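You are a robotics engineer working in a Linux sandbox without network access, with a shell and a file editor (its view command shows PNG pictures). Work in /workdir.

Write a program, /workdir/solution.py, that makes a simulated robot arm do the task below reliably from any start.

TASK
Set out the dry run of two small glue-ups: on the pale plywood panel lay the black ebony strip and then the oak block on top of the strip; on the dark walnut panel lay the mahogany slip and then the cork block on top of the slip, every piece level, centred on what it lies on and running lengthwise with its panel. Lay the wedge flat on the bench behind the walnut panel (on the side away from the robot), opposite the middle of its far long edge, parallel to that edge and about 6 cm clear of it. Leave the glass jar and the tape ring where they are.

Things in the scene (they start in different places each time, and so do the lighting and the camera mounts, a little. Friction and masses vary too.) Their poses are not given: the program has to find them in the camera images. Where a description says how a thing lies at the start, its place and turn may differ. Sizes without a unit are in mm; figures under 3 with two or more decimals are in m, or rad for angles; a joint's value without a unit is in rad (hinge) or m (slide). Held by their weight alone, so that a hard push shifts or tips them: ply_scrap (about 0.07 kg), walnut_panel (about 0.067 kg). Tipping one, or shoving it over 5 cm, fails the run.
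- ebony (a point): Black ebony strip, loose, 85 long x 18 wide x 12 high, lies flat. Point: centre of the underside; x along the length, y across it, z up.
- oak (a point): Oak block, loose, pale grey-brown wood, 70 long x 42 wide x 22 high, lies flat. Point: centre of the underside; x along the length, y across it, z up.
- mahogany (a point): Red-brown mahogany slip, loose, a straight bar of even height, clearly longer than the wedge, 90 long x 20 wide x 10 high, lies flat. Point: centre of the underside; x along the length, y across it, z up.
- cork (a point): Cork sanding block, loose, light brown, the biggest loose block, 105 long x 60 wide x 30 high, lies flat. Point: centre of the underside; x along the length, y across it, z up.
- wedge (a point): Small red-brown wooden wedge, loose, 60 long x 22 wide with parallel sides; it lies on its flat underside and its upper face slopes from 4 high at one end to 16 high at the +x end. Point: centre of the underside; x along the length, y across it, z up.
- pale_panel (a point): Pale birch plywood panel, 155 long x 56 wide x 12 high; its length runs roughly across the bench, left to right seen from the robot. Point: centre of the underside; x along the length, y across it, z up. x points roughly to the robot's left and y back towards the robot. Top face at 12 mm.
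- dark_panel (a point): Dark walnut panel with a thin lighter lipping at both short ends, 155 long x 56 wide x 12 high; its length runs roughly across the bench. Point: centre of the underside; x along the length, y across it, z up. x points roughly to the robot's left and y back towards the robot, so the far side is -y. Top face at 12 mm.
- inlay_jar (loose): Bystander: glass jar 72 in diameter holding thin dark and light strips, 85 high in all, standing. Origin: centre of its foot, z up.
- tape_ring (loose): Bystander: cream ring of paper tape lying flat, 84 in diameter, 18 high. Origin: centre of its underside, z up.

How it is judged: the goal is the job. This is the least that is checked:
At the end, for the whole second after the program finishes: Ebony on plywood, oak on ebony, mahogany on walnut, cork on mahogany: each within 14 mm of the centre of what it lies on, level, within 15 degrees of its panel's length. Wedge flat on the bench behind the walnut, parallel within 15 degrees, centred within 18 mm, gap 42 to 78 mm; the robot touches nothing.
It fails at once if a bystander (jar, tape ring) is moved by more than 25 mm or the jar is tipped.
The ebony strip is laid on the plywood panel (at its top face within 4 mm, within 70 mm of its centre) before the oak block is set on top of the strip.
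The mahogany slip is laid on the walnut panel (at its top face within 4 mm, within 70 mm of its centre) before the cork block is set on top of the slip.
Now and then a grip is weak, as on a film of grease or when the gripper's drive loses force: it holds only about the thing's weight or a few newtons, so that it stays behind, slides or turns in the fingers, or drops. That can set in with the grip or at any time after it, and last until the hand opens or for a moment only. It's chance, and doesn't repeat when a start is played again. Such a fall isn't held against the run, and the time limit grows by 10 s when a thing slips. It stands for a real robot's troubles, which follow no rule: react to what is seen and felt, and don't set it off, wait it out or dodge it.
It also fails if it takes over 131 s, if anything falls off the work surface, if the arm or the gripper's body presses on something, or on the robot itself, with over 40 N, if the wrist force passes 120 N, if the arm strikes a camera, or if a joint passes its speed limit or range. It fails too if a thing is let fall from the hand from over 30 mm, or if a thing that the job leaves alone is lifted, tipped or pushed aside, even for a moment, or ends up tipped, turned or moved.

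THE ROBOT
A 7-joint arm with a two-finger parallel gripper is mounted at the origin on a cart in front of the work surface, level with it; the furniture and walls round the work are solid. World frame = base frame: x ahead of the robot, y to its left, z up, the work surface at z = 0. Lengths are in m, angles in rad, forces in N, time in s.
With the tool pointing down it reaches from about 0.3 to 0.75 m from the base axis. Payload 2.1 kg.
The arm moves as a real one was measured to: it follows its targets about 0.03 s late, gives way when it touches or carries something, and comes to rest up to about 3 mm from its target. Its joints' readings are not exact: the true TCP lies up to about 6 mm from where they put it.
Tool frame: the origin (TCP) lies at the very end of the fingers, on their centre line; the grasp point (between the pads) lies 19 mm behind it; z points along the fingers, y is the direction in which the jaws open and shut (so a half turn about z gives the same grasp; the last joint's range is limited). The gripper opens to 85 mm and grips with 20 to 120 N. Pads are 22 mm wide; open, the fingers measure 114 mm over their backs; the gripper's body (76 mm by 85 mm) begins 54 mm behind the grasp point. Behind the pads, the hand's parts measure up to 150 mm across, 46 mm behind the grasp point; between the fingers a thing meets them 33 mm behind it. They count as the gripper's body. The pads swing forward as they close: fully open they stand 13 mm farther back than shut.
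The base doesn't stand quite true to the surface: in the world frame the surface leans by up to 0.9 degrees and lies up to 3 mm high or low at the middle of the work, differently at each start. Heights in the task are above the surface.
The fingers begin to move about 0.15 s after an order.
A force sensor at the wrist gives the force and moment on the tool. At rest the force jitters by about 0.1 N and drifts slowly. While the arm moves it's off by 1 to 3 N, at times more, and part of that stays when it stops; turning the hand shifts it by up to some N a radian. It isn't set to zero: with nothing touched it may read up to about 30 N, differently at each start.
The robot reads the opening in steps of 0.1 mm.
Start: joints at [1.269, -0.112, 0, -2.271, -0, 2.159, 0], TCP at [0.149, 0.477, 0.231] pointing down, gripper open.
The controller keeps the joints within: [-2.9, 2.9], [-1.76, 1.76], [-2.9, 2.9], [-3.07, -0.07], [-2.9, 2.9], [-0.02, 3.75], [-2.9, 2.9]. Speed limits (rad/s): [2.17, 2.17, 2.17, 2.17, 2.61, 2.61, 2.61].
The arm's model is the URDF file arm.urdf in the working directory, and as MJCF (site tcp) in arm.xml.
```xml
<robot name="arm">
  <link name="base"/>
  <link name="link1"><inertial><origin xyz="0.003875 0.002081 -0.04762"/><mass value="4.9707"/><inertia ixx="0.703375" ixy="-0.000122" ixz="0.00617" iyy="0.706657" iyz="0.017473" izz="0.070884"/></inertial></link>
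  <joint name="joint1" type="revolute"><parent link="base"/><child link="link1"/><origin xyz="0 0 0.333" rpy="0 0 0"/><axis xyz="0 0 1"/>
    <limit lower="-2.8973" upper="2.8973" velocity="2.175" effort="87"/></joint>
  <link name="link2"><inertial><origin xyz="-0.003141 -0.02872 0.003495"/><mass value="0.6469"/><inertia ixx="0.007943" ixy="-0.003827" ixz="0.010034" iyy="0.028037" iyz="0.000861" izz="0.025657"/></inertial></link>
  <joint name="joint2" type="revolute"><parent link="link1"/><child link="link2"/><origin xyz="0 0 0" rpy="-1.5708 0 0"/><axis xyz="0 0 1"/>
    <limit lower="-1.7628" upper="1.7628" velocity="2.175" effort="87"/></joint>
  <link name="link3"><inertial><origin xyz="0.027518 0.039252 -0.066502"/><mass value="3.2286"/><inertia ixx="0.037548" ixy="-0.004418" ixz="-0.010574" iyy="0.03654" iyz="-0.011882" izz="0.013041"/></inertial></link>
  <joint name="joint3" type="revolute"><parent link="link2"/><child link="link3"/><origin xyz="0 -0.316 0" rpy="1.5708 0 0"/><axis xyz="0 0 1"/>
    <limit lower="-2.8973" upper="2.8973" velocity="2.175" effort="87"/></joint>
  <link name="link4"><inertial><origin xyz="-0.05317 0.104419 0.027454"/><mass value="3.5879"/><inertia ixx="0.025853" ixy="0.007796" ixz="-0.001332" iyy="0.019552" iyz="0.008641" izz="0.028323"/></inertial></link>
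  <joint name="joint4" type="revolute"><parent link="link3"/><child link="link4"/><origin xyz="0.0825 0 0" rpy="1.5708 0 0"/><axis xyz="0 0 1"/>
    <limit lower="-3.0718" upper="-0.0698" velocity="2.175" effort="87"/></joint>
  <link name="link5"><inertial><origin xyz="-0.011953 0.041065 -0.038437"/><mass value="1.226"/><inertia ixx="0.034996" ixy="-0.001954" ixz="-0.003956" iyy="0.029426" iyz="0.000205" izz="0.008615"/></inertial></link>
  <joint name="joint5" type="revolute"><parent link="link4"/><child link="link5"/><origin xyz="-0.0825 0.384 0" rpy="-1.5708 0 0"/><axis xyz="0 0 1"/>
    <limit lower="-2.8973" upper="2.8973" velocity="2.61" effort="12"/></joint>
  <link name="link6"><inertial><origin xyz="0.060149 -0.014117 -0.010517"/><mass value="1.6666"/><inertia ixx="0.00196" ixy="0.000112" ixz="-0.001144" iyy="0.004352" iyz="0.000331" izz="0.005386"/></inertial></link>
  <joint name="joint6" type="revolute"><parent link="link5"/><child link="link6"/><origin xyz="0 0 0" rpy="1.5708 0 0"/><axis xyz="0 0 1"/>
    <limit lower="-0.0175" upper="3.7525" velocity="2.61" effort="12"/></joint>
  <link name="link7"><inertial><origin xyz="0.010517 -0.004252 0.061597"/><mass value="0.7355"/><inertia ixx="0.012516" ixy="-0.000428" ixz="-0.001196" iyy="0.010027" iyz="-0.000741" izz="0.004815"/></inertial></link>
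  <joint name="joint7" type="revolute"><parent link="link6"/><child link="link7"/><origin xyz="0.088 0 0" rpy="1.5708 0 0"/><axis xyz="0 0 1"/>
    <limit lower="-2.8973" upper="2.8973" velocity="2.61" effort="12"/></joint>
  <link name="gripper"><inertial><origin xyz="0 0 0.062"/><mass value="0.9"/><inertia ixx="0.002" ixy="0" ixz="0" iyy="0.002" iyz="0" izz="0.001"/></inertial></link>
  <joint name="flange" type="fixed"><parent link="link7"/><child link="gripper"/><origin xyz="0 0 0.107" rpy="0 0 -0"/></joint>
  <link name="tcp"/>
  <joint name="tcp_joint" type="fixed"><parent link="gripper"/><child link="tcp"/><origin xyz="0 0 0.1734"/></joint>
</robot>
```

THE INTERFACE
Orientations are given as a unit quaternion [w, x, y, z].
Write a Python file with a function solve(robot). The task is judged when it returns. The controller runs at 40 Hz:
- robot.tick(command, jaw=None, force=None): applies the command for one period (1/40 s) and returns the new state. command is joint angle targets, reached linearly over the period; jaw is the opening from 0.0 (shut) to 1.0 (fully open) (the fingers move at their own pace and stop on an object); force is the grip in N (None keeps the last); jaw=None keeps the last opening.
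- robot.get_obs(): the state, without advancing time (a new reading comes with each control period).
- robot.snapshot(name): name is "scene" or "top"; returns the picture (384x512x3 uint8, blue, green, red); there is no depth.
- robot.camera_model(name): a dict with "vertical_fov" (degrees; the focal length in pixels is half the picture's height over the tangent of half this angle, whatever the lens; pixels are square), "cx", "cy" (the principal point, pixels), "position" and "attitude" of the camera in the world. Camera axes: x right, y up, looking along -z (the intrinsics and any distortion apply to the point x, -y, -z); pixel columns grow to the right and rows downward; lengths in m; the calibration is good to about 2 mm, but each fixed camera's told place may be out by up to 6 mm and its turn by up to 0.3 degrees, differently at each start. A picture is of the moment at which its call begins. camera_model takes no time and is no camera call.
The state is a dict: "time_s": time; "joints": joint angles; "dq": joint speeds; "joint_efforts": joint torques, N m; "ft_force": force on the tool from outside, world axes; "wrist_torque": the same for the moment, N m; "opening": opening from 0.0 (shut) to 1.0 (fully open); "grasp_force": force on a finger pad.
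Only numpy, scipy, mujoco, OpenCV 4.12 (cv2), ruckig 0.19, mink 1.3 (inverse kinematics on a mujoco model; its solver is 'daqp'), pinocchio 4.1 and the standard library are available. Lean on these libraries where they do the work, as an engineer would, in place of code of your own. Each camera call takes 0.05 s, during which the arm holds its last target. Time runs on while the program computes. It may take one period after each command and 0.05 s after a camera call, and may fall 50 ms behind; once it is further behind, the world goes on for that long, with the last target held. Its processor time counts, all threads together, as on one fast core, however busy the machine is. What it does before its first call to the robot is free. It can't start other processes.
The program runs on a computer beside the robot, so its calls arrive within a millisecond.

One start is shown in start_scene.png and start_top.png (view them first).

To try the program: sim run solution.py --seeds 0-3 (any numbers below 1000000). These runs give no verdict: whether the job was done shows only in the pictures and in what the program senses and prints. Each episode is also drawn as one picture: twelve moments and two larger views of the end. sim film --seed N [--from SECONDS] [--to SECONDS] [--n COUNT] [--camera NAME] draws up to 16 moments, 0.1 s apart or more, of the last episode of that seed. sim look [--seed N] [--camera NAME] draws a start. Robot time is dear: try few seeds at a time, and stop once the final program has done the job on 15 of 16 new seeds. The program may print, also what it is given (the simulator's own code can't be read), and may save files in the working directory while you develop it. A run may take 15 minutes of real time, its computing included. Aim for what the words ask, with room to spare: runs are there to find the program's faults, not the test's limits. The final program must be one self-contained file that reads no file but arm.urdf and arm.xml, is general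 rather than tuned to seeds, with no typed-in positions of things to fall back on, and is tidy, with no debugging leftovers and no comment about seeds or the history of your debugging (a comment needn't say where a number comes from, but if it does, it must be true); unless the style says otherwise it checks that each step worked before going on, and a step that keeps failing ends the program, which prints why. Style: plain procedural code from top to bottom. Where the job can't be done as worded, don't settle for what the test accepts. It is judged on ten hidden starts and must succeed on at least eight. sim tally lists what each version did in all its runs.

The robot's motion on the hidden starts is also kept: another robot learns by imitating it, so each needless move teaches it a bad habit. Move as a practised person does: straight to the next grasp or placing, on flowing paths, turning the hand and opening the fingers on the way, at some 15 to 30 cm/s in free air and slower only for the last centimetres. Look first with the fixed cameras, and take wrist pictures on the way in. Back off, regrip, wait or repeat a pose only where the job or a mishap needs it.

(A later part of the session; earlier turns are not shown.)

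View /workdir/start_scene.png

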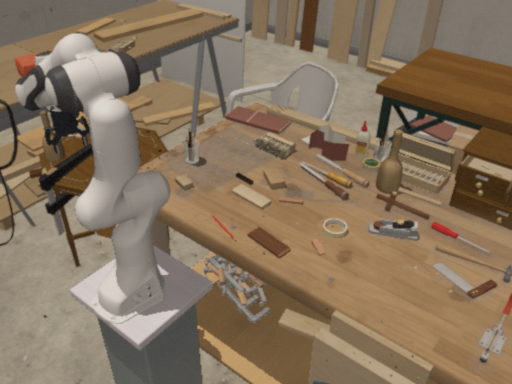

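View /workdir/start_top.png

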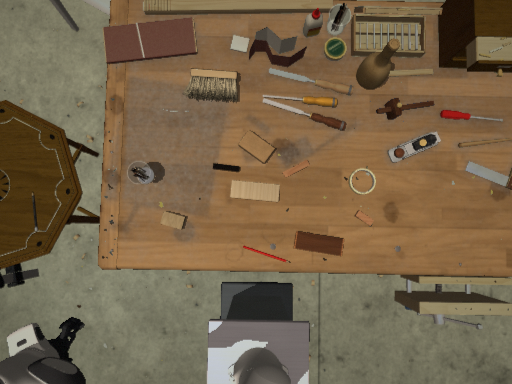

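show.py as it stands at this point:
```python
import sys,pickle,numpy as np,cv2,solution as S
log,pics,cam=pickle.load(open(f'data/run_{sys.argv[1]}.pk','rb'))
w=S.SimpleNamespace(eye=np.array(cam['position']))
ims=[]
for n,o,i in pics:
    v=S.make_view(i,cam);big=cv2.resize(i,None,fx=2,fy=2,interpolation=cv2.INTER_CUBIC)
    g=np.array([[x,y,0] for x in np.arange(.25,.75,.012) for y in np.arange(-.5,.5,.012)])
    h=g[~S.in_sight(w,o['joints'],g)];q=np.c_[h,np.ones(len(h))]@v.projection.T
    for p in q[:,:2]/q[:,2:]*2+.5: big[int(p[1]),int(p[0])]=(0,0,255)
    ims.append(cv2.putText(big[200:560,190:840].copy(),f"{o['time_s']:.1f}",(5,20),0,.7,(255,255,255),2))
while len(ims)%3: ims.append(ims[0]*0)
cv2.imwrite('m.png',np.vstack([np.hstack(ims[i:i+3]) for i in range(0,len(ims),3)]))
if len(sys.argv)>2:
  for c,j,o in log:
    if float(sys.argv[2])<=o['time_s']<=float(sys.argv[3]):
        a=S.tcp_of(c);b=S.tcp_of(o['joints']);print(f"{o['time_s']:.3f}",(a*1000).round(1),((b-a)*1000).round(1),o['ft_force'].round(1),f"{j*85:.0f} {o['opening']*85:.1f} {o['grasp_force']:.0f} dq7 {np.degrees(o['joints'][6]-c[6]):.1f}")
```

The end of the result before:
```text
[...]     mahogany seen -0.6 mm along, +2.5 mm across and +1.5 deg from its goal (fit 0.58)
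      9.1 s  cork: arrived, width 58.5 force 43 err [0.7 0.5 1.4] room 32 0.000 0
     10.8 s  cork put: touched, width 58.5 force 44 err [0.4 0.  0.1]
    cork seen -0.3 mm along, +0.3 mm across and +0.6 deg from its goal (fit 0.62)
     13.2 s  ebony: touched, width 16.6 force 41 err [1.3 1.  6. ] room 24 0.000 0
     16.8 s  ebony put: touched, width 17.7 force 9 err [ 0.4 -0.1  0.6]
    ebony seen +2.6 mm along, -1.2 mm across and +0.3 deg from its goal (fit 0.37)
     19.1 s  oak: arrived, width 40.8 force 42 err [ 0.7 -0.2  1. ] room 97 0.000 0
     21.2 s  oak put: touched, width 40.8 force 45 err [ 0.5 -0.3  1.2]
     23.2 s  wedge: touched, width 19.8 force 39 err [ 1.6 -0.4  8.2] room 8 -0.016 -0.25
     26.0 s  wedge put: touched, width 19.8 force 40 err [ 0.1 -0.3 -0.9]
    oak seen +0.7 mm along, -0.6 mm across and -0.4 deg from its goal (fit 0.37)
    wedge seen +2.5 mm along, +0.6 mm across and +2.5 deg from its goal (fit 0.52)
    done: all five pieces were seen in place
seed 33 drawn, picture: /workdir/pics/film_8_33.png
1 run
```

```bash
cd /workdir; python3 show.py 59783; cp m.png m2.png; python3 show.py 34527 13.0 15.2; sim film --seed 18 --from 13 --to 28 --n 16
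```

View /workdir/m.png

View /workdir/m2.png

View /workdir/pics/film_5_18.png

```text
13.008 [479.  437.6  16.5] [-0.6 -0.6 -0.2] [ -8.1 -15.2   1.3] 0 76.0 0 dq7 0.0
13.083 [479.  437.6  16.5] [-0.6 -0.6 -0.2] [ -8.2 -15.    1.4] 0 76.0 0 dq7 0.0
13.108 [479.  437.6  16.5] [-0.6 -0.6 -0.2] [ -8.2 -15.1   1.4] 0 76.0 0 dq7 0.0
13.133 [479.  437.6  16.5] [-0.6 -0.6 -0.2] [ -8.2 -15.1   1.2] 0 76.0 0 dq7 0.0
13.158 [479.  437.6  16.5] [-0.6 -0.6 -0.2] [ -8.2 -15.1   1.2] 0 73.6 0 dq7 0.0
13.183 [479.  437.6  16.5] [-0.6 -0.6 -0.2] [ -8.1 -15.1   1.2] 0 70.3 0 dq7 0.0
13.208 [479.  437.6  16.5] [-0.6 -0.6 -0.2] [ -8.1 -15.1   1.3] 0 66.9 0 dq7 0.0
13.233 [479.  437.6  16.5] [-0.6 -0.6 -0.2] [ -8.1 -15.2   1.4] 0 63.3 0 dq7 0.0
13.258 [479.  437.6  16.5] [-0.6 -0.6 -0.2] [ -8.6 -14.8   2.6] 0 59.6 2 dq7 0.0
13.283 [479.  437.6  16.5] [-0.3 -0.3  0.4] [ -8.  -13.1   1.7] 0 58.4 43 dq7 0.0
13.308 [479.  437.6  16.5] [-0.   0.2  0.8] [ -8.2 -13.8   1.6] 0 58.2 43 dq7 0.0
13.333 [479.  437.6  16.6] [0.1 0.4 0.8] [ -8.2 -14.5   1.2] 0 58.2 43 dq7 0.0
13.358 [479.  437.6  16.9] [0.1 0.3 0.4] [ -8.5 -15.2   0.9] 0 58.2 43 dq7 0.0
13.383 [479.  437.6  17.3] [ 0.1  0.2 -0.2] [ -8.4 -14.9   0.6] 0 58.2 43 dq7 0.0
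13.408 [478.9 437.6  18. ] [ 0.1  0.1 -1.2] [ -8.2 -14.9   0.7] 0 58.2 43 dq7 0.1
13.433 [478.9 437.6  19.1] [ 0.1  0.1 -2.3] [ -8.4 -15.3   0.5] 0 58.2 43 dq7 0.1
13.458 [478.8 437.6  20.5] [ 0.3  0.2 -3.5] [ -8.5 -15.1   0.1] 0 58.2 43 dq7 0.1
13.483 [478.7 437.5  22.3] [ 0.5  0.4 -4.7] [ -8.3 -14.8  -0.2] 0 58.2 43 dq7 0.2
13.508 [478.7 437.5  24.3] [ 0.7  0.6 -5.9] [ -8.2 -14.9  -0.8] 0 58.2 42 dq7 0.3
13.533 [478.6 437.3  26.7] [ 1.   0.8 -6.9] [ -8.1 -14.9  -0.9] 0 58.7 23 dq7 0.3
13.558 [478.5 437.1  29.5] [ 1.4  1.  -7.8] [ -8.3 -14.8  -1.1] 0 59.3 10 dq7 0.4
13.583 [478.4 436.7  32.8] [ 1.8  1.3 -8.3] [ -7.9 -14.6  -1.1] 0 59.5 5 dq7 0.4
13.608 [478.2 436.1  36.4] [ 2.2  1.6 -8.7] [ -8.1 -14.4  -0.7] 0 59.5 3 dq7 0.4
13.633 [478.  435.2  40.5] [ 2.7  2.2 -8.8] [ -8.  -14.6  -0.9] 0 59.5 3 dq7 0.4
13.658 [477.6 433.7  44.9] [ 3.1  3.1 -8.7] [ -7.6 -14.   -0.5] 0 59.5 1 dq7 0.4
13.683 [477.1 431.8  49.5] [ 3.5  4.2 -8.3] [ -7.7 -13.7   0.1] 0 58.4 0 dq7 0.4
13.708 [476.5 429.2  54.1] [ 3.8  5.5 -7.5] [ -8.6 -13.7   0.4] 0 54.6 0 dq7 0.4
13.733 [475.7 426.   58.4] [ 3.9  6.8 -6.4] [ -8.6 -13.2   0.6] 0 51.0 0 dq7 0.3
13.758 [474.8 422.4  62.5] [ 4.   8.  -4.9] [ -8.3 -13.2   1.3] 0 47.1 0 dq7 0.2
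13.783 [473.9 418.3  66.2] [ 3.9  8.9 -3.4] [ -8.4 -13.1   1.9] 0 43.3 0 dq7 0.2
13.808 [472.9 413.9  69.7] [ 3.8  9.3 -2. ] [ -8.2 -12.9   2.4] 0 39.5 0 dq7 0.1
13.833 [471.9 409.1  72.9] [ 3.6  9.2 -0.8] [ -8.1 -13.3   2. ] 0 35.6 0 dq7 0.0
13.858 [470.8 404.   75.9] [3.4 8.9 0.2] [ -8.2 -13.6   2. ] 0 31.6 0 dq7 -0.1
13.883 [469.8 398.5  78.7] [3.2 8.5 0.7] [ -8.5 -13.8   2.6] 0 27.7 0 dq7 -0.2
13.908 [468.8 392.8  81.1] [3.  8.2 1. ] [ -8.  -13.5   2.8] 0 23.7 0 dq7 -0.3
13.933 [467.8 386.8  83.1] [2.8 8.1 1.1] [ -8.5 -14.    2.4] 0 19.7 0 dq7 -0.3
13.958 [466.8 380.7  84.7] [2.7 8.  1.2] [ -9.1 -14.4   2. ] 0 15.7 0 dq7 -0.3
13.983 [465.9 374.4  85.9] [2.7 7.9 1.1] [ -8.5 -14.8   2. ] 0 11.6 0 dq7 -0.3
14.008 [465.1 368.1  86.9] [2.7 7.7 1.1] [ -8.1 -14.8   2. ] 0 7.6 0 dq7 -0.4
14.033 [464.3 361.6  87.7] [2.7 7.5 0.9] [ -8.8 -14.1   2.6] 0 3.6 0 dq7 -0.4
14.058 [463.8 359.7  88.1] [2.3 3.  0.9] [ -8.6 -17.7   1.8] 0 0.6 0 dq7 -0.4
14.083 [463.3 355.1  88.7] [2.3 1.9 0.5] [ -8.2 -18.1   1.9] 0 0.1 0 dq7 -0.4
14.108 [462.9 351.1  89.1] [2.2 1.  0.2] [ -7.9 -17.5   1.7] 0 0.0 0 dq7 -0.3
14.133 [462.8 347.5  89.2] [1.9 0.5 0.1] [ -8.7 -17.2   1.3] 0 0.0 0 dq7 -0.3
14.158 [462.5 344.7  89.6] [ 1.8  0.  -0.2] [ -8.5 -17.1   0.8] 0 0.0 0 dq7 -0.3
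14.183 [462.5 342.3  89.6] [ 1.4 -0.3 -0.3] [ -8.4 -16.7   1. ] 0 0.0 0 dq7 -0.2
14.208 [462.3 340.6  89.7] [ 1.2 -0.6 -0.5] [ -8.2 -16.8   1.1] 0 0.0 0 dq7 -0.2
14.233 [462.4 339.5  89.8] [ 0.9 -0.9 -0.6] [ -8.3 -16.6   1. ] 0 0.0 0 dq7 -0.2
14.258 [462.5 338.9  89.8] [ 0.5 -1.3 -0.7] [ -8.4 -16.4   0.9] 0 0.0 0 dq7 -0.1
14.283 [462.7 339.   89.8] [ 0.2 -1.8 -0.8] [ -8.4 -16.1   1.1] 0 0.0 0 dq7 -0.1
14.308 [463.  336.4  90.2] [-0.   0.8 -1.1] [ -8.3 -14.4   1. ] 0 0.0 0 dq7 0.0
14.333 [462.9 336.4  90.4] [-0.   0.8 -1.4] [ -8.3 -14.7   0.9] 0 0.0 0 dq7 0.0
14.358 [462.9 336.4  90.8] [ 0.1  0.7 -1.7] [ -8.4 -14.8   0.9] 0 0.0 0 dq7 0.0
14.383 [462.9 336.4  91.6] [ 0.2  0.6 -2.3] [ -8.3 -14.8   0.7] 0 0.0 0 dq7 0.1
14.408 [462.9 336.3  92.6] [ 0.4  0.6 -3. ] [ -8.5 -15.    0.5] 0 0.0 0 dq7 0.1
14.433 [462.8 336.3  94.1] [ 0.7  0.7 -3.8] [ -8.4 -15.1   0.4] 0 0.0 0 dq7 0.2
14.458 [462.7 336.3  95.8] [ 1.   0.8 -4.6] [ -8.1 -15.1   0.2] 0 0.0 0 dq7 0.3
14.483 [462.7 336.2  97.9] [ 1.3  0.9 -5.4] [ -8.1 -15.1  -0.1] 0 0.0 0 dq7 0.3
14.508 [462.6 336.2 100.3] [ 1.6  0.9 -6. ] [ -8.5 -14.7   0.1] 0 0.0 0 dq7 0.4
14.533 [462.4 336.2 103. ] [ 1.9  0.7 -6.6] [ -8.  -15.2  -0.1] 0 0.0 0 dq7 0.4
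14.558 [462.  336.3 106.2] [ 2.5  0.4 -7. ] [ -8.4 -14.9  -0.1] 0 0.0 0 dq7 0.4
14.583 [461.1 336.7 109.5] [ 3.5 -0.1 -7.1] [ -7.7 -14.9   0.1] 0 0.0 0 dq7 0.5
14.608 [459.6 337.4 112.6] [ 4.9 -0.7 -6.7] [ -7.5 -14.8  -0.3] 0 0.0 0 dq7 0.5
14.633 [457.5 338.6 115.2] [ 6.4 -1.2 -5.6] [ -7.6 -14.8   0.5] 0 0.0 0 dq7 0.4
14.658 [455.2 340.4 117.3] [ 7.6 -1.7 -4. ] [ -6.5 -14.7   0.1] 0 0.0 0 dq7 0.4
14.683 [452.7 342.7 119. ] [ 8.  -2.1 -2.3] [ -6.8 -15.4   1.2] 0 0.0 0 dq7 0.4
14.708 [450.3 345.5 120.5] [ 7.8 -2.4 -0.9] [ -7.5 -16.    1.6] 0 0.0 0 dq7 0.5
14.733 [447.6 348.7 122.1] [ 7.3 -2.5  0.1] [ -8.2 -16.4   0.7] 0 0.0 0 dq7 0.5
14.758 [444.6 352.3 123.5] [ 6.8 -2.5  0.7] [ -8.2 -15.9   0.9] 0 0.0 0 dq7 0.6
14.783 [441.3 356.1 124.8] [ 6.4 -2.3  1. ] [ -8.4 -15.3   1.6] 0 0.0 0 dq7 0.7
14.808 [437.7 360.1 125.9] [ 6.1 -2.1  1.2] [ -8.4 -14.7   2.1] 0 0.0 0 dq7 0.7
14.833 [434.  364.1 126.7] [ 5.8 -2.   1.3] [ -8.4 -14.4   2.1] 0 0.0 0 dq7 0.8
14.858 [430.2 368.2 127.4] [ 5.6 -1.9  1.3] [ -8.4 -14.1   1.7] 0 0.0 0 dq7 0.8
14.883 [426.4 372.3 127.9] [ 5.5 -2.   1.2] [ -8.2 -14.8   1.6] 0 0.0 0 dq7 0.9
14.908 [422.5 376.5 128.2] [ 5.3 -2.1  1.1] [ -8.2 -15.1   0.4] 0 0.0 0 dq7 0.9
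14.933 [418.6 380.6 128.5] [ 5.3 -2.3  0.9] [ -8.5 -15.1   0.8] 0 0.0 0 dq7 1.0
14.958 [414.7 384.7 128.7] [ 5.3 -2.5  0.7] [ -8.6 -14.9   0.9] 0 0.0 0 dq7 1.0
14.983 [410.8 388.8 128.8] [ 5.3 -2.7  0.5] [ -8.1 -15.2   0.9] 0 0.0 0 dq7 1.1
15.008 [406.9 393.  128.9] [ 5.4 -2.8  0.4] [ -8.7 -15.2   0.2] 0 0.0 0 dq7 1.1
15.033 [403.  397.1 128.9] [ 5.5 -2.9  0.3] [ -8.3 -15.9   0.2] 0 0.0 0 dq7 1.2
15.058 [399.1 401.2 128.7] [ 5.5 -3.   0.4] [ -7.6 -16.2   1.6] 0 0.0 0 dq7 1.2
15.083 [395.2 405.4 128.4] [ 5.6 -3.1  0.6] [ -8.  -15.6   1.7] 0 0.0 0 dq7 1.2
15.108 [391.4 409.5 128. ] [ 5.5 -3.2  0.8] [ -8.2 -15.6   1.8] 0 0.0 0 dq7 1.3
15.133 [387.5 413.6 127.4] [ 5.5 -3.2  1.1] [ -8.2 -14.9   1.5] 0 0.0 0 dq7 1.3
15.158 [383.7 417.7 126.7] [ 5.3 -3.3  1.5] [ -7.8 -15.4   1.4] 0 0.0 0 dq7 1.3
15.183 [380.  421.8 125.8] [ 5.1 -3.3  1.8] [ -7.4 -15.3   1.3] 0 0.0 0 dq7 1.4
picture: /workdir/pics/part_0_18.png
```

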